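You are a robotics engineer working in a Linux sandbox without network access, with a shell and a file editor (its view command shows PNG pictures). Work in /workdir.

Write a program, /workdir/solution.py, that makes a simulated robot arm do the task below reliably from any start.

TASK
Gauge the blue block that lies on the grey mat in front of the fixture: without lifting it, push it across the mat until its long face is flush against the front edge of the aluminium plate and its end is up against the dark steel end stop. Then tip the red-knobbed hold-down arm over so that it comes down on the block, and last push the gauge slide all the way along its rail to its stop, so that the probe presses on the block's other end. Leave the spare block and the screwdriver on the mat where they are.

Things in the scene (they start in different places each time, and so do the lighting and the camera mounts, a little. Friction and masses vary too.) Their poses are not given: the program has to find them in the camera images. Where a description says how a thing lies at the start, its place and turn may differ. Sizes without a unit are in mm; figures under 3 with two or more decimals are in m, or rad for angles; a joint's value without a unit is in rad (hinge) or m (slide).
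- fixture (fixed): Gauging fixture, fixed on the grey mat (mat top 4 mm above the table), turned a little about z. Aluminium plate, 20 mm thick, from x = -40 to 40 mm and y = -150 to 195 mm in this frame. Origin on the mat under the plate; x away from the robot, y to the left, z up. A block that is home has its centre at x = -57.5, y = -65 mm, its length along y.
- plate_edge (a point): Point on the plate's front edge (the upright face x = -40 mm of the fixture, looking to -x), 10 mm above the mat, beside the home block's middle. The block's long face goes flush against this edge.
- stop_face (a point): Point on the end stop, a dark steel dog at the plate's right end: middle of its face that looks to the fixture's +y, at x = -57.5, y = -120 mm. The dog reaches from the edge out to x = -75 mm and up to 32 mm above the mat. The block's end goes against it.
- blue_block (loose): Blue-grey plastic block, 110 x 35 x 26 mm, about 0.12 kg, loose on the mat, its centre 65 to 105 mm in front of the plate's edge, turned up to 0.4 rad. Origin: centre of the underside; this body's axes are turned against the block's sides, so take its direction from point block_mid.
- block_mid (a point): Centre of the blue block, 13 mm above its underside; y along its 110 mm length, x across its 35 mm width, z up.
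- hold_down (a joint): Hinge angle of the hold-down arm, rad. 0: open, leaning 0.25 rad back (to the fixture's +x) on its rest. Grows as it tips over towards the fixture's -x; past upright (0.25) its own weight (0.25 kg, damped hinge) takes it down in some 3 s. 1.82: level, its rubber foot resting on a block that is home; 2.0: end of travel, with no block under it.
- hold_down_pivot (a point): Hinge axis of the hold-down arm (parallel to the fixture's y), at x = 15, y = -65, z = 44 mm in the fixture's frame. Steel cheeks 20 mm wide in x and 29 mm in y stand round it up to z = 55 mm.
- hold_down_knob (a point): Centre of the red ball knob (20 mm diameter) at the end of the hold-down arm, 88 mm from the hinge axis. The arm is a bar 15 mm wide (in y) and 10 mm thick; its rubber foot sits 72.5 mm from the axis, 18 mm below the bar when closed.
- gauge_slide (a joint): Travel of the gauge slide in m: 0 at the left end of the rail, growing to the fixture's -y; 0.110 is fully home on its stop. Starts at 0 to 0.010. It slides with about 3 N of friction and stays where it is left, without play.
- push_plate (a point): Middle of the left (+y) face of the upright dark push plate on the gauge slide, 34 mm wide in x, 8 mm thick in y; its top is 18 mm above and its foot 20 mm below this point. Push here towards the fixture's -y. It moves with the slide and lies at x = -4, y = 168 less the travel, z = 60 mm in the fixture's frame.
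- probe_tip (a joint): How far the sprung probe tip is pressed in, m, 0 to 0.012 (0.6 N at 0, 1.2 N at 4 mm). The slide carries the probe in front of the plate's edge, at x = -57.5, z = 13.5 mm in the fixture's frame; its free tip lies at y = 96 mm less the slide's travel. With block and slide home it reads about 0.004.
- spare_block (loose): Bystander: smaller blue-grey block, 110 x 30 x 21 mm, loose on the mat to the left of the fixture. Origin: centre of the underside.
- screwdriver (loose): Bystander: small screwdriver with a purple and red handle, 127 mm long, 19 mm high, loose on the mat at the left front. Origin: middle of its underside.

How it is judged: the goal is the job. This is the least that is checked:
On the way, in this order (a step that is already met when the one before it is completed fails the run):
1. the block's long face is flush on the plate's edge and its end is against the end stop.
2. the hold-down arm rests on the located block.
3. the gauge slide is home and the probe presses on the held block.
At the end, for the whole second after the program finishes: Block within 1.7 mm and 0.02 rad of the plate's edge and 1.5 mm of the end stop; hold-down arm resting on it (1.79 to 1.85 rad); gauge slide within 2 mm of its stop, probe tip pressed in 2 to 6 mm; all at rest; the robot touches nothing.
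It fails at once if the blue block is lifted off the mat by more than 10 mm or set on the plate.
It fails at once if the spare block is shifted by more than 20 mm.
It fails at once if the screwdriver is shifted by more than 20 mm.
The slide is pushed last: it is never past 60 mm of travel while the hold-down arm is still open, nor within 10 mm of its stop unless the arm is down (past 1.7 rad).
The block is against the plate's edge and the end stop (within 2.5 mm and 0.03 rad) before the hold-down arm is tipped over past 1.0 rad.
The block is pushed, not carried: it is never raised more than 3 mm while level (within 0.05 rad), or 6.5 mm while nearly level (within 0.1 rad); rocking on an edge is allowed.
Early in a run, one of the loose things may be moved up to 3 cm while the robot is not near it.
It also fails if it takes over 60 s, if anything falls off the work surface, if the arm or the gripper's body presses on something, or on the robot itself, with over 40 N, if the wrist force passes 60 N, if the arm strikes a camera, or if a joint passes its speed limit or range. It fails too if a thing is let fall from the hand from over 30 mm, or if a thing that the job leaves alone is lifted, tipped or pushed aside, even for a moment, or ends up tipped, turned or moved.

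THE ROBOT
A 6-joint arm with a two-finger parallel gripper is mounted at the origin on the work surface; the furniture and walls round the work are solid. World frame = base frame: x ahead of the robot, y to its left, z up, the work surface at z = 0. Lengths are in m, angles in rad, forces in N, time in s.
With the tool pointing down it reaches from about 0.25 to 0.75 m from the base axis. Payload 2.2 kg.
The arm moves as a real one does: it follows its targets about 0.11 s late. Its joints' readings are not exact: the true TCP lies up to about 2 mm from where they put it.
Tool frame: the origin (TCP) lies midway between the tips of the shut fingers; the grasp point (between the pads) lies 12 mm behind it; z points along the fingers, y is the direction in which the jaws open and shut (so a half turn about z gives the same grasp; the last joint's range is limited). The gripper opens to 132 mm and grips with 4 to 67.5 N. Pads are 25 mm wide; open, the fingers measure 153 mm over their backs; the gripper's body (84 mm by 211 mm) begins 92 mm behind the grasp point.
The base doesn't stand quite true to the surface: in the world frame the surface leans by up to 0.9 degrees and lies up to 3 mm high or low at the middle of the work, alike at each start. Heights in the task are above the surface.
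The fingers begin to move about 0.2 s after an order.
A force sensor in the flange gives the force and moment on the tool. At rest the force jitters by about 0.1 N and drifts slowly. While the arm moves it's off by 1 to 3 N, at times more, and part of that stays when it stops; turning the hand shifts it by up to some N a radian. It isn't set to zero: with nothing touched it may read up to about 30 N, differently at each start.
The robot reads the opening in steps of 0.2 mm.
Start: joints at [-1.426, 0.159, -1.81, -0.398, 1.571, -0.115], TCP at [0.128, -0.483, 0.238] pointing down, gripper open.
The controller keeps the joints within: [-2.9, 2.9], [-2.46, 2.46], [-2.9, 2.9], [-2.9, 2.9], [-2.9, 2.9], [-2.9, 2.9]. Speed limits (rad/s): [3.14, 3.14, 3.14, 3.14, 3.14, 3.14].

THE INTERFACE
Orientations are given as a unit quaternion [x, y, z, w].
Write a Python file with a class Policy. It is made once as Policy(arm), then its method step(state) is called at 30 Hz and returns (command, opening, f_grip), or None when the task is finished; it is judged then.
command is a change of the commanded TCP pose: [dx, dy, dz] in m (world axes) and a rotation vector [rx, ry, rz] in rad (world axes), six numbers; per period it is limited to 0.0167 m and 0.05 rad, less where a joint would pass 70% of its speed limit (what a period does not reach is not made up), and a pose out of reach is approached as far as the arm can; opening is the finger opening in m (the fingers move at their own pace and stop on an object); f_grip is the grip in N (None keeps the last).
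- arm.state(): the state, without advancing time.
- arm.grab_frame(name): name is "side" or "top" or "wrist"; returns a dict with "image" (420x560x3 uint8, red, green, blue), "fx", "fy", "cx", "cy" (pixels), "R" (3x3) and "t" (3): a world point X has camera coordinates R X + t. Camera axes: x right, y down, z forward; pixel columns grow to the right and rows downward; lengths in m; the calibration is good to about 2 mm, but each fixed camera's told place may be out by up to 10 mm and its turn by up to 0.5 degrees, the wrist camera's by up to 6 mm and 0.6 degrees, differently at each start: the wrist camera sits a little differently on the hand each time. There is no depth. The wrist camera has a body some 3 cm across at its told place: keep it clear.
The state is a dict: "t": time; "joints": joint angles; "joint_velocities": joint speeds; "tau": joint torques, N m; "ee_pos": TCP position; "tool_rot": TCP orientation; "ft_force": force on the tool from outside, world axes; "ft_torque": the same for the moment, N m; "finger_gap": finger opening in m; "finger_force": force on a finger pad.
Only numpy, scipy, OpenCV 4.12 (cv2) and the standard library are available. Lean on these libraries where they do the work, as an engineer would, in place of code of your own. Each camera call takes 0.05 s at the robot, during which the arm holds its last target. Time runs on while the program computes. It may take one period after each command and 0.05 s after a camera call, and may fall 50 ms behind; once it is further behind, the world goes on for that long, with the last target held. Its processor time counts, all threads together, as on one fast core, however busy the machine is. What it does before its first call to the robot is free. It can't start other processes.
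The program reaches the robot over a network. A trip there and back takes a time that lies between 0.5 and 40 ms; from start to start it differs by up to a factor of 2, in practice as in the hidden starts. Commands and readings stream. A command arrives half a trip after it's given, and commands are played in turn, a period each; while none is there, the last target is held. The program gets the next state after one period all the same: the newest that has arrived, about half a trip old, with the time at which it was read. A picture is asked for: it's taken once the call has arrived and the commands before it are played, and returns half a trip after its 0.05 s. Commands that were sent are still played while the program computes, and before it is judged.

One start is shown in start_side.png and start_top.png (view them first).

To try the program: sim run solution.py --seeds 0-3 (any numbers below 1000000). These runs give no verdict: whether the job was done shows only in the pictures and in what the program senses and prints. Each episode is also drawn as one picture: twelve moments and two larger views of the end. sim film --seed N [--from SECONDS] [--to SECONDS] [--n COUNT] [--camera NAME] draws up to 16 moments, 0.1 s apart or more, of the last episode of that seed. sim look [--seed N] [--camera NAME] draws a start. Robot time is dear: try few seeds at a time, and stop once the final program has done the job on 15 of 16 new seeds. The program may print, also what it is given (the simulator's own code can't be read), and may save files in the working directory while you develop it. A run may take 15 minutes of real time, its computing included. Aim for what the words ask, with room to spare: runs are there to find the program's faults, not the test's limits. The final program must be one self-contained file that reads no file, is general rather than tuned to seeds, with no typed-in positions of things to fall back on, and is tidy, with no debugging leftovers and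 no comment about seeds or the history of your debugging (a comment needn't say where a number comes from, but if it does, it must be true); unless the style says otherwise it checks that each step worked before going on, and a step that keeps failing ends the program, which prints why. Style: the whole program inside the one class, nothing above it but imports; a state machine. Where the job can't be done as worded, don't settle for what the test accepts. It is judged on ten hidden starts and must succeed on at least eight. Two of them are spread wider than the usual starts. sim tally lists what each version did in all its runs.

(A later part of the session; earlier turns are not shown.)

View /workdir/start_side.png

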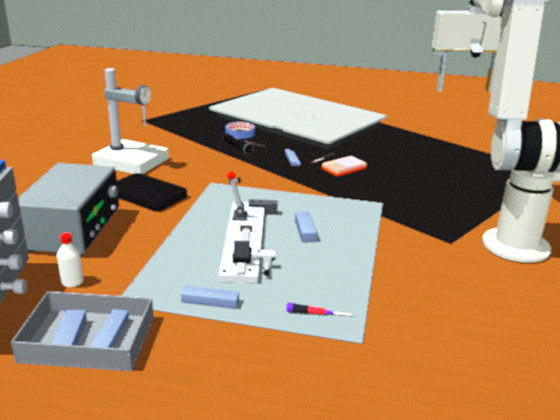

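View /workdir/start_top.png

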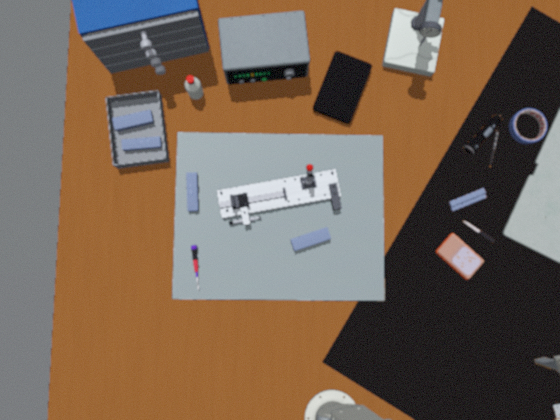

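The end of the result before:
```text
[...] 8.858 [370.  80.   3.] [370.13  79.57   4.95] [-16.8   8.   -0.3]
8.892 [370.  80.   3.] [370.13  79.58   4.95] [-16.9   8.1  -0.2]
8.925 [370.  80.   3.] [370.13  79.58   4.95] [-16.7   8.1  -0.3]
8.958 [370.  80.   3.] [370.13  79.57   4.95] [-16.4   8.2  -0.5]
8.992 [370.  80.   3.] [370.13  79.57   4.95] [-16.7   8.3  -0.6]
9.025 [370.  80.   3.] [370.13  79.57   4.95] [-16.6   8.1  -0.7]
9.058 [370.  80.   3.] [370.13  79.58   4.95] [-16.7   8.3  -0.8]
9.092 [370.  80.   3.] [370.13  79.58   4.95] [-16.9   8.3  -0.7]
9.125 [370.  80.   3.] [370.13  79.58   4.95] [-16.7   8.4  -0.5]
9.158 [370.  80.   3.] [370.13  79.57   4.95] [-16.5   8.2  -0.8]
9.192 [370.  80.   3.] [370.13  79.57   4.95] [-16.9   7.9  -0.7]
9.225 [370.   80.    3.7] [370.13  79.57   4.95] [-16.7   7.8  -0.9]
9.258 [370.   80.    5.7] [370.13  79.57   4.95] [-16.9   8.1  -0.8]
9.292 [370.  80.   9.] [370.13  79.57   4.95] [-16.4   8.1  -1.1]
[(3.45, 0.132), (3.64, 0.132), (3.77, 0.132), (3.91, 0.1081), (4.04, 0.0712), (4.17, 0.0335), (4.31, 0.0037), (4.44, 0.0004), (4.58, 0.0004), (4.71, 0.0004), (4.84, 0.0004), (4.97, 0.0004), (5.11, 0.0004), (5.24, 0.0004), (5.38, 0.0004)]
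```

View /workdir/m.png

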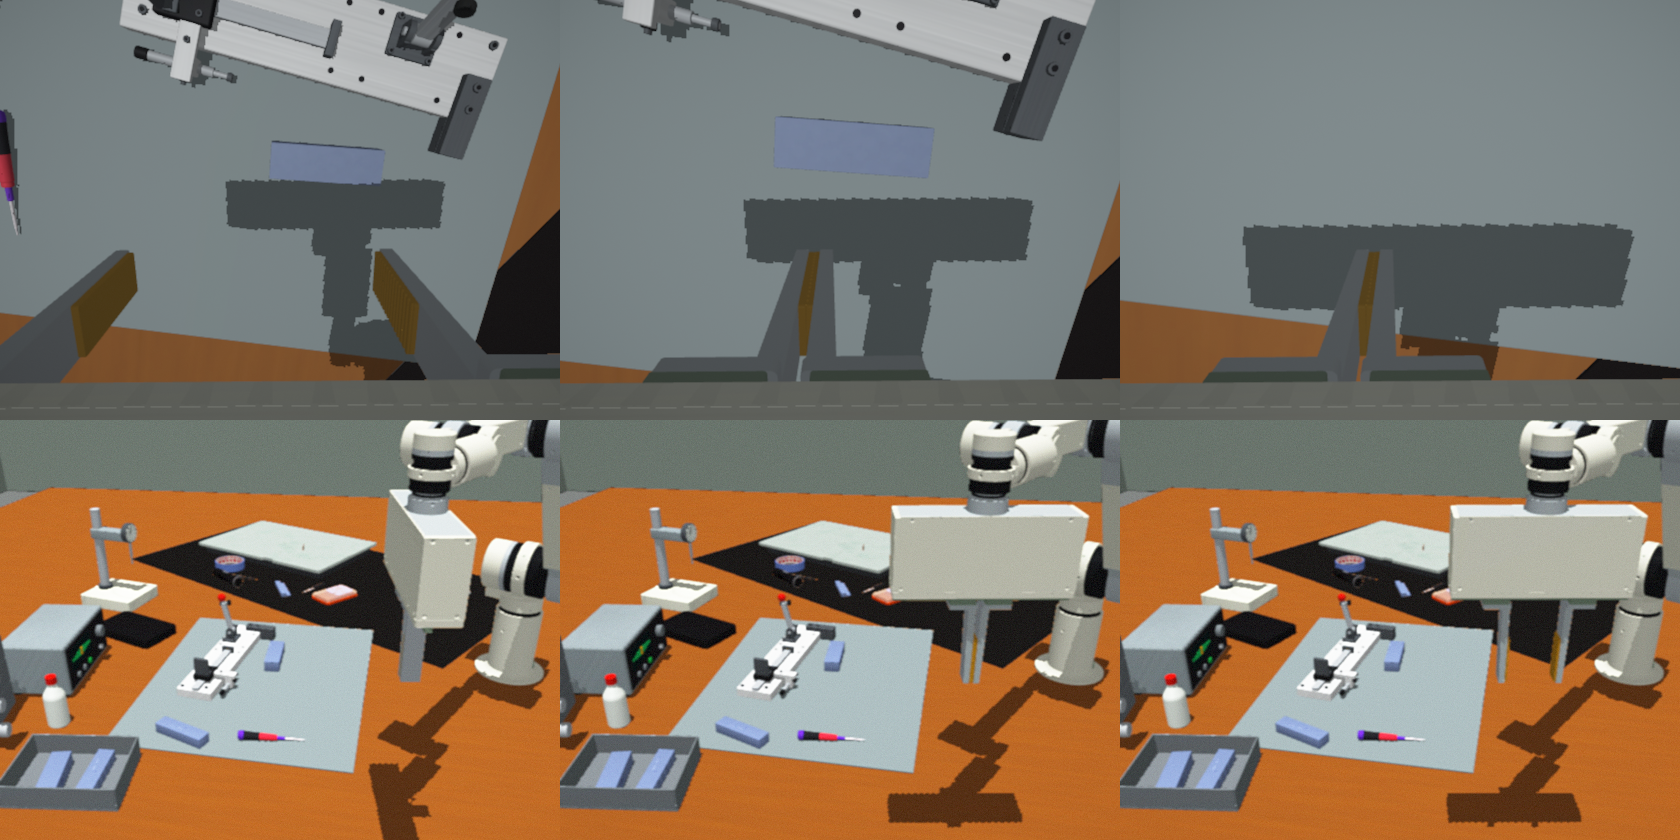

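```bash
cd /workdir; python -c "
import cv2,numpy as np,pickle
z=lambda k,y0,y1,x0,x1,f: cv2.resize(cv2.imread(f'd/{k}.png')[y0:y1,x0:x1],None,fx=f,fy=f,interpolation=cv2.INTER_CUBIC)
a=np.hstack([z('s0',160,280,360,460,5),z('s1',160,280,360,460,5),z('s2',160,280,360,460,5)])
b=z('w0',0,200,60,560,3); c=z('w1',0,400,30,530,3)[:900]
cv2.imwrite('m.png',np.vstack([a,b,c]))
fr,log=pickle.load(open('d/probe.pkl','rb'))
from scipy.spatial.transform import Rotation as Rot
np.set_printoptions(precision=4,suppress=True)
for k in ['w0','w1','w2']:
  f,st=fr[k]; R=Rot.from_quat(st['tool_rot']).as_matrix(); c=-f['R'].T@f['t']
  print(R.T@(c-st['ee_pos']), f['R']@R)
  for dx in (-.0125,0,.0125):
    x=f['R']@(st['ee_pos']+R[:,0]*dx)+f['t']; print(f['fx']*x[0]/x[2]+f['cx'],f['fy']*x[1]/x[2]+f['cy'])
im=fr['w1'][0]['image']
for p in [(140,290),(100,100),(20,300),(90,480),(230,300),(270,243),(270,252),(270,265)]: print(p,im[p])
"
```

View /workdir/m.png

View /workdir/pics/film_2_0.png

```text
[ 0.0831  0.0157 -0.1986] [[ 0.0003  1.     -0.0005]
 [-0.9655  0.0001 -0.2603]
 [-0.2603  0.0006  0.9655]]
253.23870212299906 283.2820117130774
252.82103132619096 262.822039333651
252.39042622644408 241.7284687163395
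[ 0.0831  0.0157 -0.1986] [[ 0.0002  1.     -0.0005]
 [-0.9655  0.0001 -0.2603]
 [-0.2603  0.0006  0.9655]]
253.23323253162806 283.27056134536565
252.81512415936822 262.80955484522497
252.3840655761713 241.7148027237535
[ 0.0831  0.0156 -0.1986] [[ 0.0003  1.     -0.0005]
 [-0.9655  0.0001 -0.2603]
 [-0.2603  0.0006  0.9655]]
253.27370921862058 283.2713905049663
252.85733285091237 262.8106096921252
252.4280605073805 241.7161191993924
(140, 290) [115 129 155]
(100, 100) [121 131 133]
(20, 300) [183 185 186]
(90, 480) [75 79 83]
(230, 300) [68 74 76]
(270, 243) [78 82 85]
(270, 252) [83 63 27]
(270, 265) [78 82 85]
```

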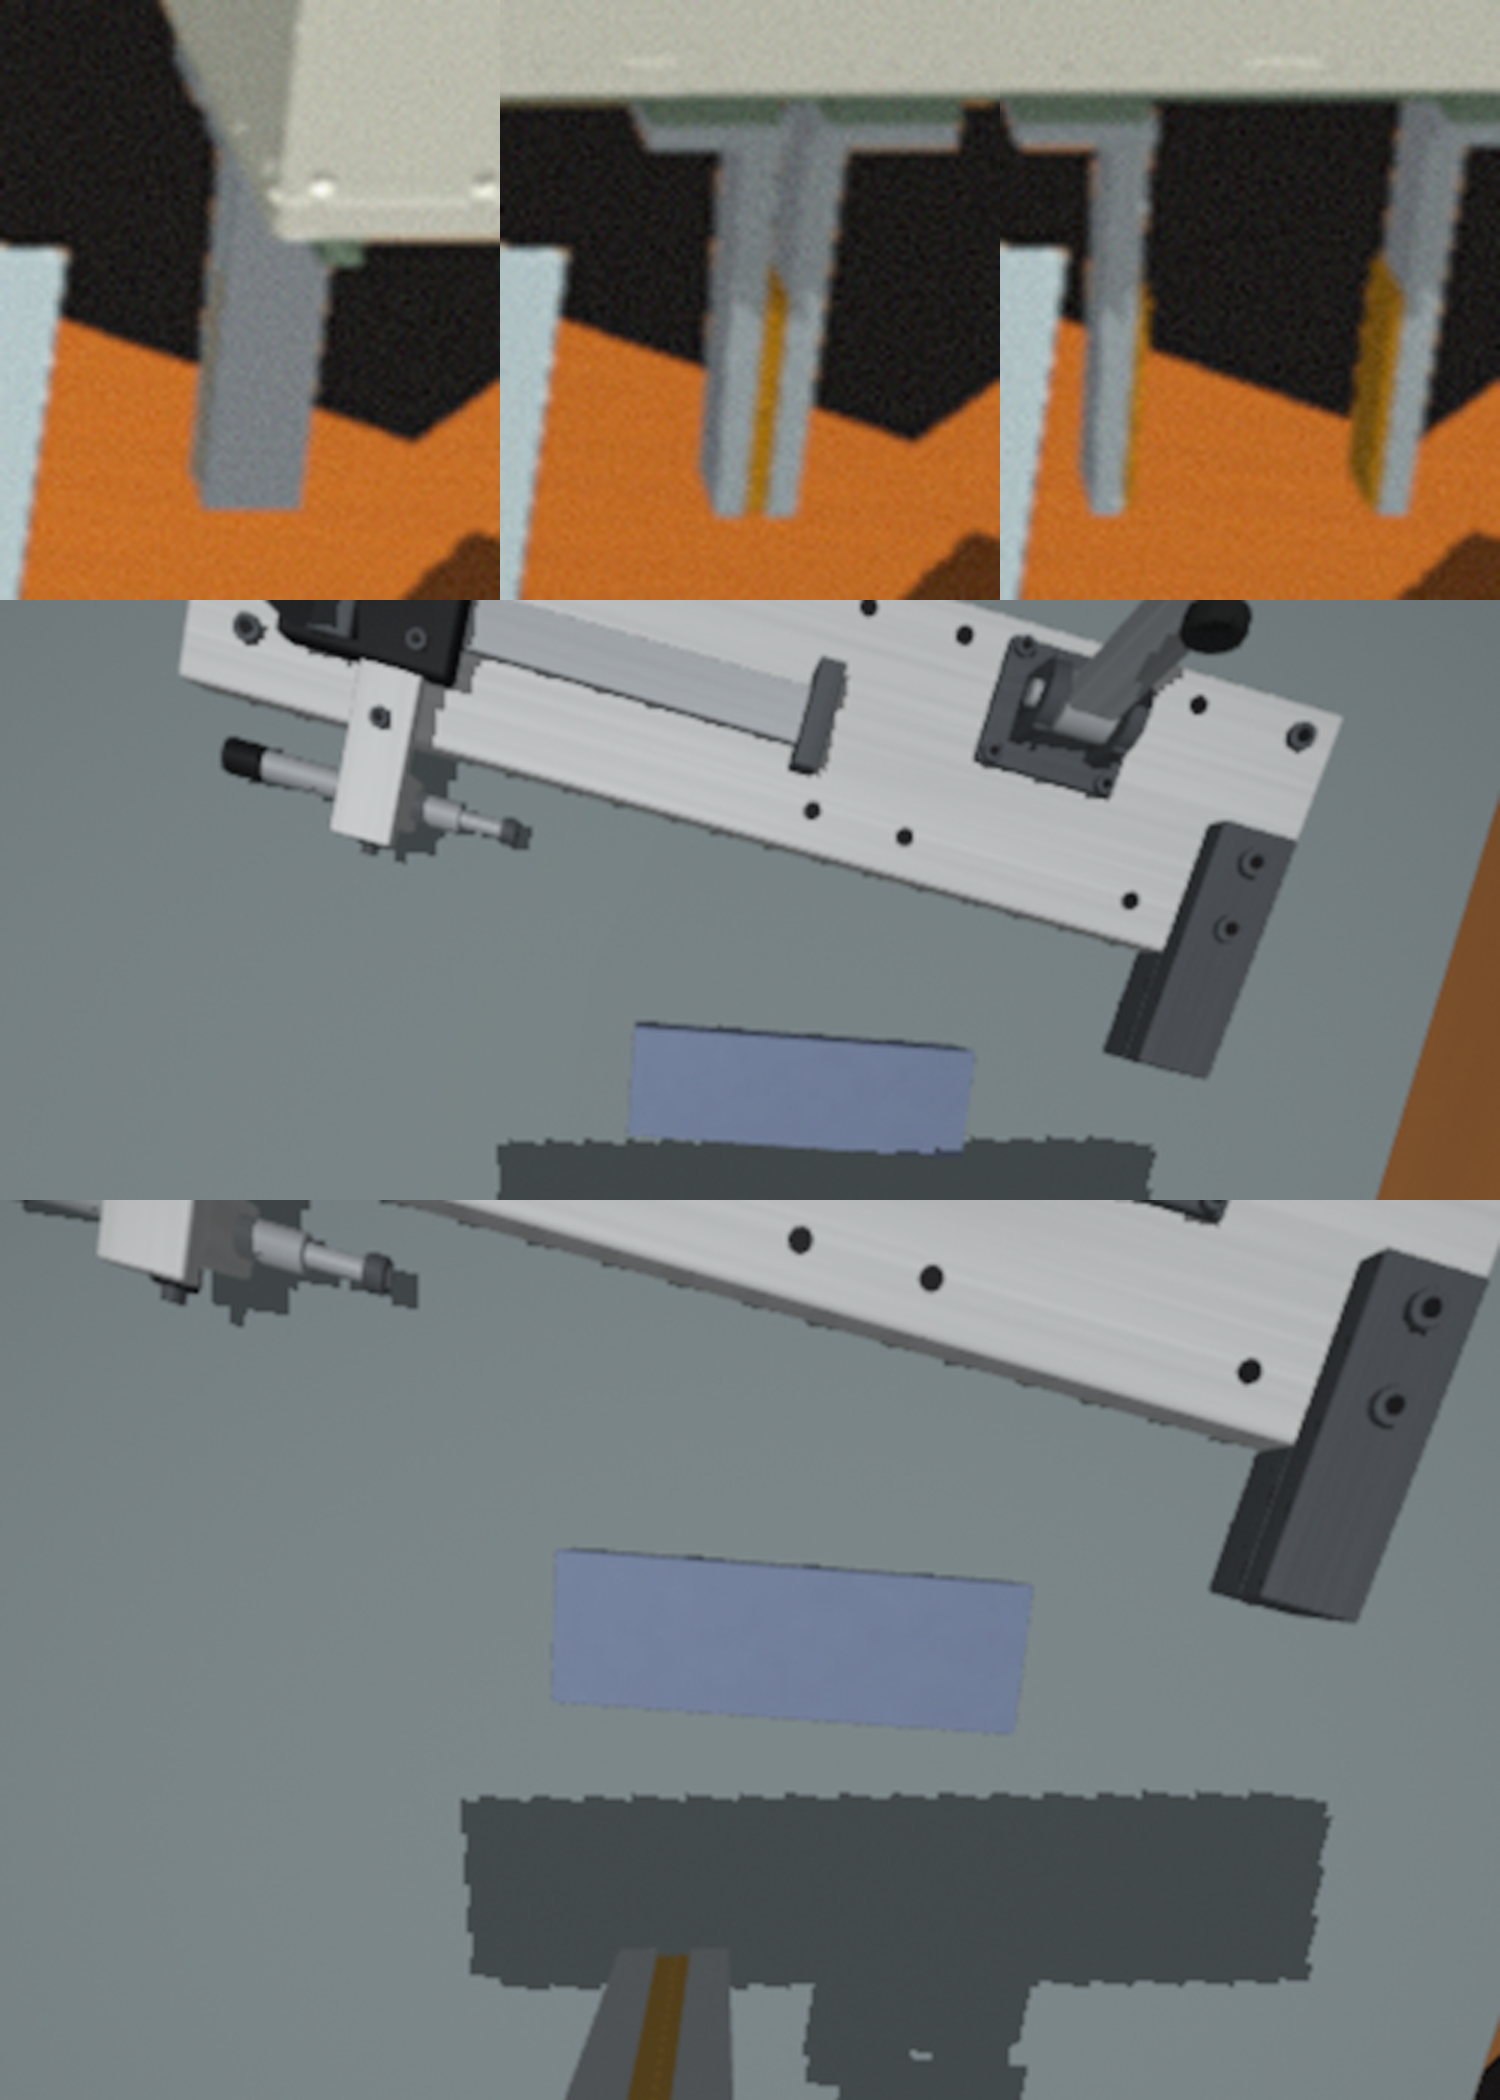

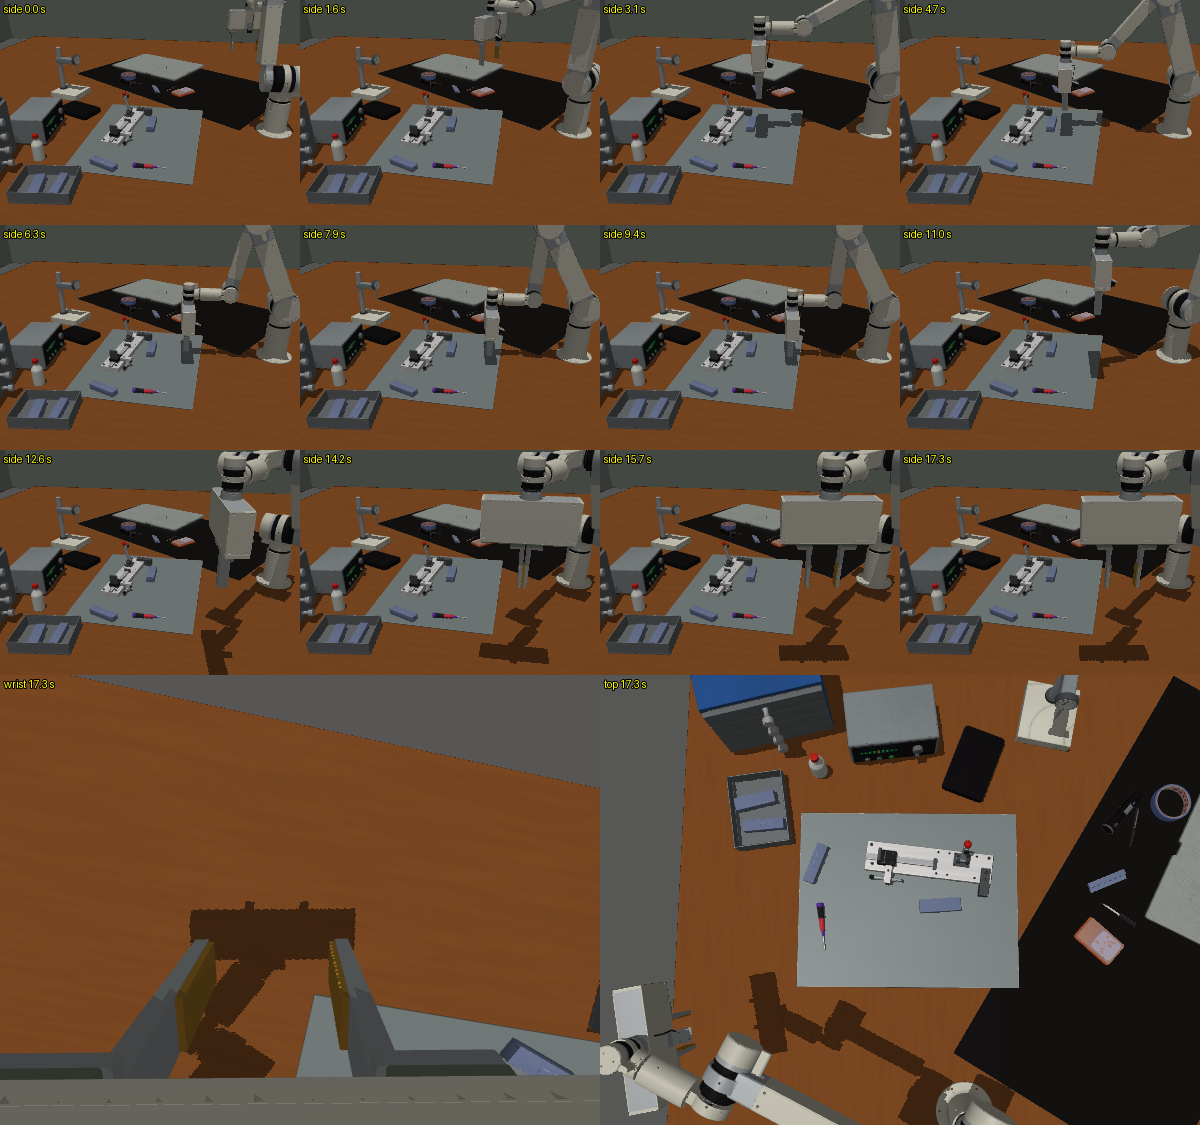

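```bash
cd /workdir; cat > probe2.py <<'E'
import numpy as np, cv2, pickle, time
from scipy.spatial.transform import Rotation as Rot
class Policy:
    def __init__(s, arm):
        s.arm=arm; st=arm.state(); s.st=st
        s.p=st['ee_pos'].copy(); s.r=Rot.from_quat(st['tool_rot']); s.o=0.132
        s.g=s.run(); s.fr={}
    def down(s,y): return Rot.from_euler('z',y)*Rot.from_euler('x',np.pi)
    def move(s,p,r,T):
        p0,r0=s.p.copy(),s.r; rv=(r*r0.inv()).as_rotvec(); n=int(T*30); a0=0
        for i in range(1,n+1):
            a=(1-np.cos(np.pi*i/n))/2
            d=np.r_[(np.array(p)-p0),rv]*(a-a0); a0=a; s.p=s.p+d[:3]
            yield d
        s.r=r
    def run(s):
        s.fr['top']=(s.arm.grab_frame('top'),s.st); s.fr['start']=(s.arm.grab_frame('wrist'),s.st)
        yield from s.move([.53,.14,.2],s.down(0.0),2.6)
        for i in range(12): yield np.zeros(6)
        s.fr['w']=(s.arm.grab_frame('wrist'),s.st); print(s.st['ee_pos']-s.p)
        pickle.dump(s.fr,open('d/o_%d.pkl'%int(s.fr['top'][0]['fx']*1000),'wb'))
    def step(s,st):
        s.st=st
        d=next(s.g,None)
        return None if d is None else (d,s.o,40)
E
sim run probe2.py --seeds 1-4; python -c "
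import cv2,numpy as np,pickle,glob
a=[pickle.load(open(f,'rb')) for f in sorted(glob.glob('d/o_*'))]
cv2.imwrite('m.png',np.vstack([np.hstack([x[k][0]['image'][...,::-1] for k in ('top','start','w')]) for x in a]))"
```

View /workdir/m.png

```text
seed 1: ran (4.49 s)
  peaks (forces smoothed over 0.04 s; joint_speed as a share of its limit): {'wrist_N': 1.03, 'joint_speed': 0.39}
  printed:
    [-0.00017899 -0.0005248   0.00112124]
seed 2: ran (4.5 s)
  peaks (forces smoothed over 0.04 s; joint_speed as a share of its limit): {'wrist_N': 1.03, 'joint_speed': 0.39}
  printed:
    [-0.000181   -0.00052671  0.0011177 ]
seed 3: ran (4.48 s)
  peaks (forces smoothed over 0.04 s; joint_speed as a share of its limit): {'wrist_N': 1.02, 'joint_speed': 0.39}
  printed:
    [-0.00016915 -0.00052133  0.00110997]
seed 4: ran (4.48 s)
  peaks (forces smoothed over 0.04 s; joint_speed as a share of its limit): {'wrist_N': 1.02, 'joint_speed': 0.39}
  printed:
    [-0.00016855 -0.00052367  0.00111032]
seed 1 drawn, picture: /workdir/pics/film_6_1.png
seed 2 drawn, picture: /workdir/pics/film_6_2.png
seed 3 drawn, picture: /workdir/pics/film_6_3.png
seed 4 drawn, picture: /workdir/pics/film_6_4.png
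4 run
```

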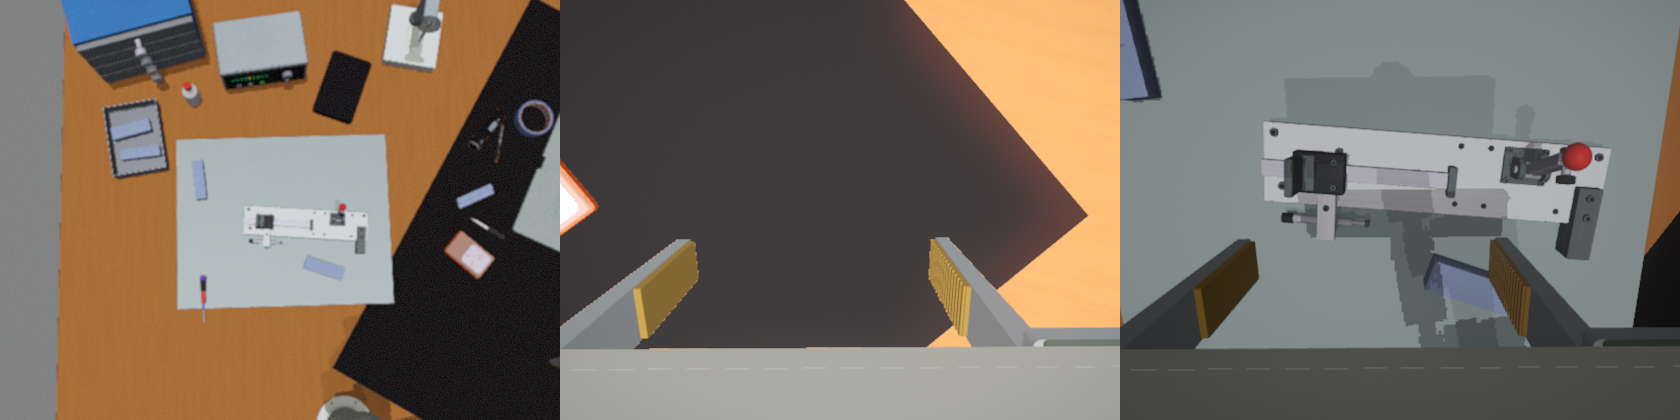

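```bash
cd /workdir; cat > solution.py <<'E'
import cv2
import numpy as np
from scipy.ndimage import map_coordinates
from scipy.optimize import least_squares
from scipy.spatial.transform import Rotation


class Policy:
    """Push the block home, tip the hold-down onto it, run the gauge slide to its stop.

    A state machine: each state is a generator that yields one motion command per
    period and returns the name of the next state. Unless marked as world, places
    are in the fixture's frame, and a flat pose is (x, y, turn).
    """

    RATE = 30.0
    TIME_LIMIT = 58.0
    GRIP = 40.0

    # Fixture and block
    MAT_TOP = 0.004
    PLATE_SIZE = np.array([0.080, 0.345])
    PLATE_MID_Y = 0.0225
    PLATE_TOP = 0.020
    BLOCK_SIZE = np.array([0.035, 0.110])
    BLOCK_TOP = 0.026
    HOME = np.array([-0.0575, -0.065])
    PIVOT = np.array([0.015, -0.065, 0.044])
    KNOB_ARM = 0.088
    KNOB_RADIUS = 0.010
    REST_LEAN = 0.25
    ARM_CLOSED = 1.82
    SLIDE_X = -0.004
    SLIDE_START_Y = 0.168
    SLIDE_HOME_Y = 0.058

    # Hand
    FINGER_HALF_WIDTH = 0.0125
    FINGER_THICKNESS = 0.0105
    OPEN = 0.132
    FORK = 0.055

    # Heights of the fingertips above the mat
    PUSH_Z = 0.009
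    HOVER_Z = 0.048
    SLIDE_Z = 0.056
    OVER_SLIDE_Z = 0.100
    KNOB_Z = 0.116
    VIEW_Z = 0.195

    # Speeds and forces
    TRAVEL_SPEED = 0.30
    TURN_SPEED = 0.9
    PUSH_SPEED = 0.045
    TOUCH_SPEED = 0.006
    TOUCH_FORCE = 5.0
    JAM_FORCE = 12.0

    # The block passes the end stop and leaves room for a finger before the probe
    # if it comes up to the edge with its centre in this lane.
    LANE = (-0.053, -0.010)
    LANE_AIM = -0.040
    CLEAR_OF_STOP_X = -0.096

    MAX_VISITS = {"survey": 3, "overview": 3, "aim": 7, "shift": 3, "push_to_edge": 4,
                  "push_to_stop": 4, "check_block": 5, "tip_arm": 3, "check_arm": 3,
                  "push_slide": 3, "withdraw": 1}

    def __init__(self, arm):
        self.arm = arm
        self.now = arm.state()
        self.rebase()
        self.opening = self.OPEN
        self.origin = None               # world place of the fixture's frame
        self.yaw = None                  # its turn about z
        self.block = None                # flat pose of the block
        self.camera_shift = np.zeros(3)  # correction of wrist camera coordinates
        self.stop_touch_y = None         # TCP y with the block pressed on the end stop
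        self.trouble = ""
        self.visits = dict.fromkeys(self.MAX_VISITS, 0)
        self.enter("survey")

    # ------------------------------------------------------------ state machine

    def step(self, state):
        self.now = state
        if state["t"] > self.TIME_LIMIT and self.state != "done":
            print(f"Stopped: out of time in '{self.state}'. {self.trouble}")
            self.state = "done"
        while self.state != "done":
            try:
                return next(self.action), self.opening, self.GRIP
            except StopIteration as finished:
                self.enter(finished.value)
        return None

    def enter(self, state):
        if state != "done":
            self.visits[state] += 1
            if self.visits[state] > self.MAX_VISITS[state]:
                print(f"Stopped: '{state}' keeps failing. {self.trouble}")
                state = "done"
            else:
                self.action = getattr(self, state)()
        self.state = state

    def retry(self, state, why):
        self.trouble = f"Last trouble: {why}."
        print(f"{self.now['t']:.1f} s: {why}")
        return state

    # ------------------------------------------------------------------- states

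    def survey(self):
        """Find the plate roughly with the top camera."""
        frame = self.arm.grab_frame("top")
        pose, score = self.search_rectangle(
            frame, self.brightness(frame), self.MAT_TOP + self.PLATE_TOP, self.PLATE_SIZE,
            around=(0.55, 0.05, 0.0), span=(0.25, 0.40, 0.75), cell=0.003)
        if score < 0.3:
            yield from self.wait(0.3)
            return self.retry("survey", "the top camera does not show the plate")
        self.set_fixture(pose, self.MAT_TOP)
        return "overview"

    def overview(self):
        """Calibrate the wrist camera, then find fixture and block from above."""
        self.opening = self.OPEN
        yield from self.go([-0.090, -0.010, self.VIEW_Z])
        yield from self.settle()
        if not self.calibrate_wrist():
            return self.retry("overview", "the finger pads are not where they should be")
        frame = self.wrist_frame()
        if not self.locate_fixture(frame, span=(0.04, 0.04, 0.08)):
            return self.retry("overview", "the wrist camera does not show the plate")
        if not self.locate_block(frame, (-0.120, -0.035, 0.0), (0.08, 0.10, 0.8)):
            return self.retry("overview", "the block is not in front of the fixture")
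        return "aim"

    def aim(self):
        """Look closely at the block from behind it, and choose the next push."""
        self.opening = self.FORK
        seen = self.block
        spot = self.behind(seen, 0.012)
        yield from self.go([*spot[:2], self.HOVER_Z], spot[2])
        yield from self.settle()
        if not self.locate_block(self.wrist_frame(), seen, (0.045, 0.045, 0.4)):
            yield from self.rise(self.VIEW_Z)
            return self.retry("overview", "lost sight of the block")
        arrival_y = self.edge_route()[-1][1]
        return "push_to_edge" if self.LANE[0] <= arrival_y <= self.LANE[1] else "shift"

    def shift(self):
        """Push the block lengthwise until it lies in the lane."""
        self.opening = 0.0
        x, y, turn = self.block
        distance = (self.LANE_AIM - self.edge_route(steer=0.0)[-1][1]) / np.cos(turn)
        reach = np.sign(distance) * (self.BLOCK_SIZE[1] / 2 + self.FINGER_THICKNESS)
        start = self.offset(self.block, 0.0, -reach - np.sign(distance) * 0.008)
        end = self.offset(self.block, 0.0, -reach + distance)
        yield from self.go([*start[:2], self.HOVER_Z], turn, least=0.6)
        yield from self.go([*start[:2], self.PUSH_Z], turn, speed=0.10)
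        yield from self.push([end], self.PUSH_Z)
        yield from self.back_off(0.004, start[:2] - end[:2])
        yield from self.rise(self.HOVER_Z)
        self.block = self.offset(self.block, 0.0, distance)
        return "aim"

    def push_to_edge(self):
        """With the fingers spread as a fork, square the block and press it on the edge."""
        self.opening = self.FORK
        start = self.behind(self.block, 0.008)
        route = [self.behind(pose, 0.0) for pose in self.edge_route()]
        yield from self.go([*start[:2], self.HOVER_Z], start[2])
        yield from self.go([*start[:2], self.PUSH_Z], start[2], speed=0.10)
        touch = yield from self.push_home(route, self.PUSH_Z, (1.0, 0.0), 0.005)
        yield from self.rise(self.HOVER_Z)
        yield from self.settle()
        arrival = (self.HOME[0], route[-1][1], 0.0)
        if not self.locate_block(self.wrist_frame(), arrival, (0.05, 0.03, 0.4)):
            yield from self.rise(self.VIEW_Z)
            return self.retry("overview", "lost sight of the block")
        if touch is None or abs(touch[0] - route[-1][0]) > 0.008 or abs(self.block[2]) > 0.05:
            return self.retry("aim", "the block did not reach the plate's edge")
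        return "push_to_stop"

    def push_to_stop(self):
        """With the fingers shut, slide the block along the edge onto the end stop."""
        self.opening = 0.0
        reach = self.BLOCK_SIZE[1] / 2 + self.FINGER_THICKNESS
        # Pushing a little outside the middle, and drifting inwards, keeps it on the edge.
        start = [self.block[0] - 0.003, self.block[1] + reach + 0.007]
        end = [self.block[0] - 0.001, self.HOME[1] + reach, 0.0]
        yield from self.go([*start, self.HOVER_Z], least=0.5)
        yield from self.go([*start, self.PUSH_Z], speed=0.10)
        touch = yield from self.push_home([end], self.PUSH_Z, (0.0, -1.0), 0.005)
        self.stop_touch_y = None if touch is None else touch[1]
        yield from self.rise(self.HOVER_Z)
        return "check_block"

    def check_block(self):
        """Measure the block against the plate in one picture, taken square on the edge."""
        self.opening = self.OPEN
        yield from self.go([-0.120, -0.010, self.VIEW_Z])
        yield from self.settle()
        frame = self.wrist_frame()
        placed = self.origin, self.yaw
        found = (self.locate_fixture(frame, span=(0.01, 0.01, 0.03))
                 and self.locate_block(frame, (*self.HOME, 0.0), (0.04, 0.06, 0.4)))
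        self.origin, self.yaw = placed
        if not found:
            return self.retry("overview", "could not measure the block against the plate")
        edge_gap, stop_gap = self.HOME[0] - self.block[0], self.block[1] - self.HOME[1]
        print(f"Block: {edge_gap * 1e3:.1f} mm off the edge, {stop_gap * 1e3:.1f} mm off "
              f"the stop, turned {self.block[2]:.3f} rad")
        if edge_gap > 0.0009 or abs(self.block[2]) > 0.01:
            return self.retry("push_to_edge", "the block is not flush on the edge")
        if stop_gap > 0.0010 or self.stop_touch_y is None:
            return self.retry("push_to_stop", "the block is not against the end stop")
        return "tip_arm"

    def tip_arm(self):
        """Come round behind the knob and draw it well past upright."""
        self.opening = 0.0
        contact = self.KNOB_RADIUS + self.FINGER_HALF_WIDTH
        start_x = self.knob_at(0.0)[0] + contact + 0.008
        end_x = self.knob_at(0.75)[0] + contact
        knob_y, beside_y = self.PIVOT[1], self.PIVOT[1] + 0.050
        yield from self.go([start_x, beside_y, self.KNOB_Z])
        yield from self.go([start_x, knob_y, self.KNOB_Z], speed=0.15)
        yield from self.push([[end_x, knob_y, 0.0]], self.KNOB_Z, speed=0.055)
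        yield from self.go([end_x + 0.010, knob_y, self.KNOB_Z + 0.010])
        return "check_arm"

    def check_arm(self):
        """Watch the knob from aslant until the arm has come to rest on the block."""
        yield from self.go([-0.060, 0.070, self.KNOB_Z])
        yield from self.settle()
        angles = []
        for _ in range(16):
            angles.append(self.arm_angle(self.wrist_frame()))
            if len(angles) > 1 and abs(angles[-1] - angles[-2]) < 0.01:
                break
            yield from self.wait(0.25)
        angle = angles[-1]
        print(f"Hold-down arm: {angle:.2f} rad")
        if abs(angle - self.ARM_CLOSED) < 0.09:
            return "push_slide"
        if angle > 1.0:
            return self.retry("check_arm", "the hold-down arm is not resting on the block")
        return self.retry("tip_arm", "the hold-down arm did not come down")

    def push_slide(self):
        """Push the slide to its stop, whose place follows from the touch on the end stop."""
        block_end_y = self.HOME[1] + self.BLOCK_SIZE[1] / 2
        reach = self.stop_touch_y - block_end_y
        start = [self.SLIDE_X, self.SLIDE_START_Y + reach + 0.008]
        end = [self.SLIDE_X, self.SLIDE_HOME_Y + reach, 0.0]
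        yield from self.go([*start, self.OVER_SLIDE_Z])
        yield from self.go([*start, self.SLIDE_Z], speed=0.10)
        touch = yield from self.push_home([end], self.SLIDE_Z, (0.0, -1.0), 0.004)
        yield from self.rise(self.OVER_SLIDE_Z)
        if touch is None or abs(touch[1] - end[1]) > 0.002:
            return self.retry("push_slide", "the slide did not come up against its stop")
        print(f"Slide: stopped {(touch[1] - end[1]) * 1e3:.1f} mm from the expected place")
        return "withdraw"

    def withdraw(self):
        yield from self.rise(self.VIEW_Z)
        yield from self.settle()
        print("Done: block home, hold-down on it, slide on its stop.")
        return "done"

    # ----------------------------------------------------------------- geometry

    @staticmethod
    def offset(pose, dx, dy):
        """A flat pose moved along its own axes."""
        x, y, turn = pose
        c, s = np.cos(turn), np.sin(turn)
        return np.array([x + c * dx - s * dy, y + s * dx + c * dy, turn])

    def to_world(self, point):
        return self.origin + Rotation.from_euler("z", self.yaw).apply(point)

    def to_fixture(self, point):
        return Rotation.from_euler("z", -self.yaw).apply(point - self.origin)

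    def set_fixture(self, plate_pose, mat_z):
        x, y, self.yaw = self.offset(plate_pose, 0.0, -self.PLATE_MID_Y)
        self.origin = np.array([x, y, mat_z])

    def behind(self, block, gap):
        """Flat pose of the hand with the fingers this far behind the block's long face."""
        return self.offset(block, -self.BLOCK_SIZE[0] / 2 - self.FINGER_HALF_WIDTH - gap, 0.0)

    def edge_route(self, steer=0.15):
        """Block poses up to the edge: turn square, veer towards the lane, go straight in."""
        x, y, turn = self.block
        room = max(self.CLEAR_OF_STOP_X - x, 0.0)
        run = min(0.060 * abs(turn), room)
        x, y = x + run, y + run * np.tan(turn / 2)
        route = [(x, y, 0.0)]
        if room > run:
            veer = steer * (room - run)
            y += np.clip(self.LANE_AIM - y, -veer, veer)
            route.append((self.CLEAR_OF_STOP_X, y, 0.0))
        return route + [(self.HOME[0], y, 0.0)]

    def knob_at(self, angle):
        lean = np.asarray(angle) - self.REST_LEAN
        direction = np.stack([-np.sin(lean), np.zeros_like(lean), np.cos(lean)], axis=-1)
        return self.PIVOT + self.KNOB_ARM * direction

    # ------------------------------------------------------------------- motion

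    def rebase(self):
        """Take the pose of the resting, free hand as the commanded one."""
        self.position = np.array(self.now["ee_pos"])
        self.rotation = Rotation.from_quat(self.now["tool_rot"])

    def command(self, position, rotation):
        change = np.r_[position - self.position, (rotation * self.rotation.inv()).as_rotvec()]
        self.position, self.rotation = position, rotation
        return change

    def hand_rotation(self, turn):
        """Pointing down, jaws along the fixture's y, camera on the side away from the robot."""
        return Rotation.from_euler("xz", [np.pi, self.yaw + turn])

    def wait(self, seconds):
        for _ in range(round(seconds * self.RATE)):
            yield np.zeros(6)

    def settle(self):
        yield from self.wait(0.3)
        self.rebase()

    def go(self, point, turn=0.0, speed=TRAVEL_SPEED, least=0.0):
        """Move in a straight line, easing in and out; speed is the mean."""
        start, start_rotation = self.position, self.rotation
        way = self.to_world(point) - start
        swing = (self.hand_rotation(turn) * start_rotation.inv()).as_rotvec()
        length = np.linalg.norm(way)
        seconds = max(length / speed, np.sqrt(length * 5.0),
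                      np.linalg.norm(swing) / self.TURN_SPEED, least)
        count = int(seconds * self.RATE) + 1
        for share in (1 - np.cos(np.pi * np.arange(1, count + 1) / count)) / 2:
            yield self.command(start + share * way,
                               Rotation.from_rotvec(share * swing) * start_rotation)

    def hand_turn(self):
        return (self.rotation * self.hand_rotation(0.0).inv()).as_rotvec()[2]

    def rise(self, height):
        yield from self.go([*self.to_fixture(self.position)[:2], height], self.hand_turn())

    def back_off(self, distance, direction):
        way = distance * np.r_[direction, 0.0] / np.linalg.norm(direction)
        yield from self.go(self.to_fixture(self.position) + way, self.hand_turn())
        yield from self.wait(0.1)

    def push(self, route, height, speed=PUSH_SPEED, limit=JAM_FORCE):
        """Follow flat poses at a steady speed; True if a sideways force ended the move."""
        rest = np.array(self.now["ft_force"])
        for goal in route:
            start = np.r_[self.to_fixture(self.position)[:2], self.hand_turn()]
            way = np.asarray(goal) - start
            seconds = max(np.linalg.norm(way[:2]) / speed, abs(way[2]) / 0.6)
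            count = int(seconds * self.RATE) + 1
            for x, y, turn in np.linspace(start, start + way, count + 1)[1:]:
                if np.linalg.norm((self.now["ft_force"] - rest)[:2]) > limit:
                    return True
                yield self.command(self.to_world([x, y, height]), self.hand_rotation(turn))
        return False

    def push_home(self, route, height, direction, margin):
        """Push along the route, creep the last bit until it resists, and let go.

        Returns the TCP's place at the touch, or None if it jammed or met nothing.
        """
        ahead = np.r_[direction, 0.0]
        end = np.asarray(route[-1])
        near = end - margin * ahead
        early = [pose for pose in route[:-1] if (near - pose) @ ahead > 0]
        if (near - self.to_fixture(self.position)) @ ahead > 0:
            early.append(near)
        touch = None
        yield from self.wait(0.15)
        if not (yield from self.push(early, height)):
            yield from self.wait(0.15)
            if (yield from self.push([end + 0.008 * ahead], height,
                                     self.TOUCH_SPEED, self.TOUCH_FORCE)):
                touch = self.to_fixture(self.now["ee_pos"])
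        yield from self.back_off(0.006, -ahead[:2])
        return touch

    # ------------------------------------------------------------------- vision

    def wrist_frame(self):
        frame = dict(self.arm.grab_frame("wrist"))
        frame["t"] = frame["t"] + self.camera_shift
        return frame

    @staticmethod
    def project(frame, points):
        seen = points @ frame["R"].T + frame["t"]
        return seen[..., :2] / seen[..., 2:] * (frame["fx"], frame["fy"]) + (frame["cx"], frame["cy"])

    @staticmethod
    def brightness(frame):
        """Log brightness, scaled so that the plate stands about 1 above the mat."""
        return np.log(frame["image"][..., 0].astype(np.float32) + 8.0) / 0.3

    @staticmethod
    def blueness(frame):
        """Blue against green, which shadows leave alone; the block stands about 1 out."""
        image = frame["image"].astype(np.float32) + 8.0
        return np.log(image[..., 2] / image[..., 1]) / 0.15

    def calibrate_wrist(self):
        """Find the wrist camera's misplacement from the tips of the open, yellow pads."""
        frame = self.arm.grab_frame("wrist")
        hsv = cv2.cvtColor(frame["image"], cv2.COLOR_RGB2HSV)
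        yellow = cv2.inRange(hsv, (16, 110, 20), (30, 255, 255))
        _, labels, stats, _ = cv2.connectedComponentsWithStats(yellow)
        hand = Rotation.from_quat(self.now["tool_rot"])
        corners, pixels = [], []
        for side in (-1, 1):
            tip = [self.FINGER_HALF_WIDTH, side * self.now["finger_gap"] / 2, 0.0]
            corners.append(self.now["ee_pos"] + hand.apply(tip))
            u, v = self.project(frame, corners[-1] + hand.apply([-tip[0], 0, -0.025])).astype(int)
            near = labels[v - 12:v + 12, u - 12:u + 12]
            if not near.any():
                return False
            rows, columns = np.nonzero(labels == np.bincount(near[near > 0]).argmax())
            top = rows.min()
            inner = (side * columns[rows < top + 8]).min() * side
            pixels.append((inner - side * 0.5, top - 0.5))
        fit = least_squares(lambda shift: (self.project(
            {**frame, "t": frame["t"] + shift}, np.array(corners)) - pixels).ravel(), np.zeros(3))
        self.camera_shift = fit.x
        return np.abs(fit.x).max() < 0.012 and np.abs(fit.fun).max() < 3.0

    def search_rectangle(self, frame, feature, z, size, around, span, cell):
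        """Best world pose of a level rectangle whose feature value exceeds its surroundings'.

        The score is near 1 if the whole outline shows.
        """
        def slopes(image):
            return np.dstack([cv2.Sobel(image, cv2.CV_32F, 0, 1),
                              cv2.Sobel(image, cv2.CV_32F, 1, 0)]) / 4

        template = slopes(np.pad(np.ones(np.round(size / cell).astype(int), np.float32), 2))
        template /= np.abs(template).sum()
        shape = np.array(template.shape[:2]) + 2 * np.ceil(np.array(span[:2]) / cell).astype(int)
        K = np.array([[frame["fx"], 0, frame["cx"]], [0, frame["fy"], frame["cy"]], [0, 0, 1]])
        feature = cv2.GaussianBlur(feature, (0, 0), 0.7)
        best_pose, best_score = None, -np.inf
        count = int(span[2] * size[1] / (2 * cell)) + 1
        for turn in around[2] + np.linspace(-span[2], span[2], 2 * count + 1):
            corner = self.offset((*around[:2], turn), *(-(shape - 1) / 2 * cell))
            c, s = cell * np.cos(turn), cell * np.sin(turn)
            plane = frame["R"] @ np.array([[-s, c, corner[0]], [c, s, corner[1]], [0, 0, z]])
            plane[:, 2] += frame["t"]
            flat = cv2.warpPerspective(feature, K @ plane, tuple(shape[::-1]),
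                                       flags=cv2.INTER_LINEAR | cv2.WARP_INVERSE_MAP,
                                       borderMode=cv2.BORDER_REPLICATE)
            scores = cv2.matchTemplate(np.tanh(2 * slopes(flat)), template, cv2.TM_CCORR)
            _, score, _, at = cv2.minMaxLoc(scores)
            if score > best_score:
                middle = np.array(at[::-1]) + (np.array(template.shape[:2]) - 1) / 2
                best_pose, best_score = self.offset(corner, *(middle * cell)), score
        return best_pose, best_score

    def fit_rectangle(self, frame, feature, pose, z, size, free_height):
        """Refine a rectangle on sub-pixel edge points; returns pose, height and edge share."""
        along = np.linspace(-0.45, 0.45, 40)
        normals = np.repeat([(1, 0), (-1, 0), (0, 1), (0, -1)], len(along), axis=0)
        outline = (normals / 2 + np.abs(normals[:, ::-1]) * np.tile(along, 4)[:, None]) * size
        eye = -frame["R"].T @ frame["t"]
        steps = np.arange(-0.004, 0.00401, 0.00025)

        def turned(vectors, turn):
            return vectors @ np.array([[np.cos(turn), np.sin(turn)], [-np.sin(turn), np.cos(turn)]])

        for _ in range(2):
            points, outwards = pose[:2] + turned(outline, pose[2]), turned(normals, pose[2])
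            scan = points[:, None] + steps[:, None] * outwards[:, None]
            pixels = self.project(frame, np.dstack([scan, np.full(scan.shape[:2], z)]))
            profile = map_coordinates(feature, [pixels[..., 1], pixels[..., 0]], order=1,
                                      cval=np.nan)
            # The edge is where the profile first falls half way from its inner level.
            inner, outer = profile[:, :4].mean(axis=1), profile[:, -8:].mean(axis=1)
            level = inner - np.minimum(inner - outer, 1.2) / 2
            below = (profile < level[:, None]).argmax(axis=1)
            rows = np.arange(len(points))
            # Where an upright face is in view, the top's outline is not the silhouette.
            silhouette = ((eye[:2] - points) * outwards).sum(axis=1) < 0.04 * (eye[2] - z)
            good = silhouette & (inner - outer > 0.35) & (below > 0)
            if good[:2 * len(along)].sum() < 10 or good[2 * len(along):].sum() < 10:
                return pose, z, 0.0
            before, after = profile[rows, below - 1][good], profile[rows, below][good]
            shift = steps[below[good]] - (level[good] - after) / (before - after) * 0.00025
            rays = np.c_[points[good] + shift[:, None] * outwards[good],
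                         np.full(good.sum(), z)] - eye

            def misfit(guess):
                height = guess[3] if free_height else z
                hits = eye[:2] + rays[:, :2] * (height - eye[2]) / rays[:, 2:]
                local = turned(hits - guess[:2], -guess[2])
                return np.r_[((local - outline[good]) * normals[good]).sum(axis=1),
                             0.1 * (guess[3] - z)] * 1e3

            fit = least_squares(misfit, [*pose, z], loss="cauchy", f_scale=0.4, x_scale=1e-3)
            pose, z = fit.x[:3], fit.x[3]
        return pose, z, (np.abs(fit.fun[:-1]) < 0.8).sum() / silhouette.sum()

    def locate_fixture(self, frame, span):
        feature = self.brightness(frame)
        z = self.origin[2] + self.PLATE_TOP
        around = (*self.to_world([0.0, self.PLATE_MID_Y, 0.0])[:2], self.yaw)
        pose, _ = self.search_rectangle(frame, feature, z, self.PLATE_SIZE, around, span, 0.002)
        pose, z, share = self.fit_rectangle(frame, feature, pose, z, self.PLATE_SIZE, True)
        if share < 0.3 or abs(z - self.PLATE_TOP - self.MAT_TOP) > 0.012:
            return False
        self.set_fixture(pose, z - self.PLATE_TOP)
        return True

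    def locate_block(self, frame, guess, span):
        feature = self.blueness(frame)
        z = self.origin[2] + self.BLOCK_TOP
        around = (*self.to_world([*guess[:2], 0.0])[:2], self.yaw + guess[2])
        pose, _ = self.search_rectangle(frame, feature, z, self.BLOCK_SIZE, around, span, 0.002)
        pose, _, share = self.fit_rectangle(frame, feature, pose, z, self.BLOCK_SIZE, False)
        if share < 0.3:
            return False
        self.block = np.r_[self.to_fixture(np.r_[pose[:2], z])[:2], pose[2] - self.yaw]
        return True

    def arm_angle(self, frame):
        """Hinge angle that puts the knob on the red blob; NaN if none is on its arc."""
        red, green, blue = np.moveaxis(frame["image"].astype(np.float32) + 4.0, 2, 0)
        mask = ((red > 2.0 * green) & (green < 1.5 * blue)).astype(np.uint8)
        _, _, stats, centres = cv2.connectedComponentsWithStats(mask)
        centres = centres[1:][stats[1:, cv2.CC_STAT_AREA] > 100]
        if len(centres) == 0:
            return np.nan
        angles = np.arange(0.0, 2.1, 0.004)
        arc = self.project(frame, self.to_world(self.knob_at(angles)))
        miss = np.linalg.norm(arc[:, None] - centres, axis=2).min(axis=1)
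        return angles[miss.argmin()] if miss.min() < 12 else np.nan
E
cat > off.py <<'E'
import pickle,glob,time,numpy as np,cv2
from solution import Policy
np.set_printoptions(precision=4,suppress=True)
class Arm:
    def __init__(s,fr,st): s.fr=fr; s.st=st
    def state(s): return s.st
    def grab_frame(s,n): return s.fr[n]
sets=[]
a=pickle.load(open(glob.glob('d/o_*')[0],'rb')); sets.append((a['top'],a['w']))
a,_=pickle.load(open('d/probe.pkl','rb')); sets.append((a['top'],a['w0']))
for top,w in sets:
    p=Policy(Arm({'top':top[0],'wrist':w[0]},w[1]))
    fit=p.fit_rectangle; sr=p.search_rectangle
    def f(*a): r=fit(*a); print(' fit',r); return r
    def g(*a,**k): t=time.time(); r=sr(*a,**k); print(' search',r,time.time()-t); return r
    p.fit_rectangle=f; p.search_rectangle=g
    list(p.survey()); print(p.origin,p.yaw)
    print(p.calibrate_wrist(),p.camera_shift)
    fr=p.wrist_frame()
    print(p.locate_fixture(fr,(.04,.04,.08)),p.origin,p.yaw)
    print(p.locate_block(fr,(-.12,-.035,0),(.08,.1,.8)),p.block, p.arm_angle(fr))
E
python off.py
```

```text
 search (array([ 0.5384,  0.0901, -0.0852]), 0.48108792304992676) 0.41710925102233887
[0.5365 0.0677 0.004 ] -0.08522727272727282
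True [-0.0001 -0.0002  0.003 ]
 search (array([ 0.5503,  0.0893, -0.0738]), 0.7610194087028503) 0.023549318313598633
 fit (array([ 0.5503,  0.0895, -0.0762]), np.float64(0.02057624007662501), np.float64(0.7166666666666667))
True [0.5486 0.0671 0.0006] -0.07622019640539136
 search (array([ 0.4258,  0.0457, -0.3545]), 0.4738166332244873) 0.0658714771270752
 fit (array([ 0.4273,  0.0496, -0.3375]), np.float64(0.02657624007662501), np.float64(0.5375))
True [-0.1196 -0.0266 -0.2613] 0.0
 search (array([ 0.664 ,  0.0937, -0.1193]), 0.7148194313049316) 0.3897135257720947
[0.6613 0.0714 0.004 ] -0.11931818181818188
True [ 0.001   0.0055 -0.0015]
 search (array([ 0.6627,  0.0999, -0.1079]), 0.45025336742401123) 0.024816274642944336
 fit (array([ 0.6627,  0.0999, -0.1079]), np.float64(0.024), 0.0)
False [0.6613 0.0714 0.004 ] -0.11931818181818188
 search (array([0.5466, 0.0678, 0.0894]), 0.9064708948135376) 0.06498122215270996
 fit (array([0.5452, 0.0671, 0.0809]), np.float64(0.03), np.float64(1.0))
True [-0.1148 -0.0181  0.2002] nan
```

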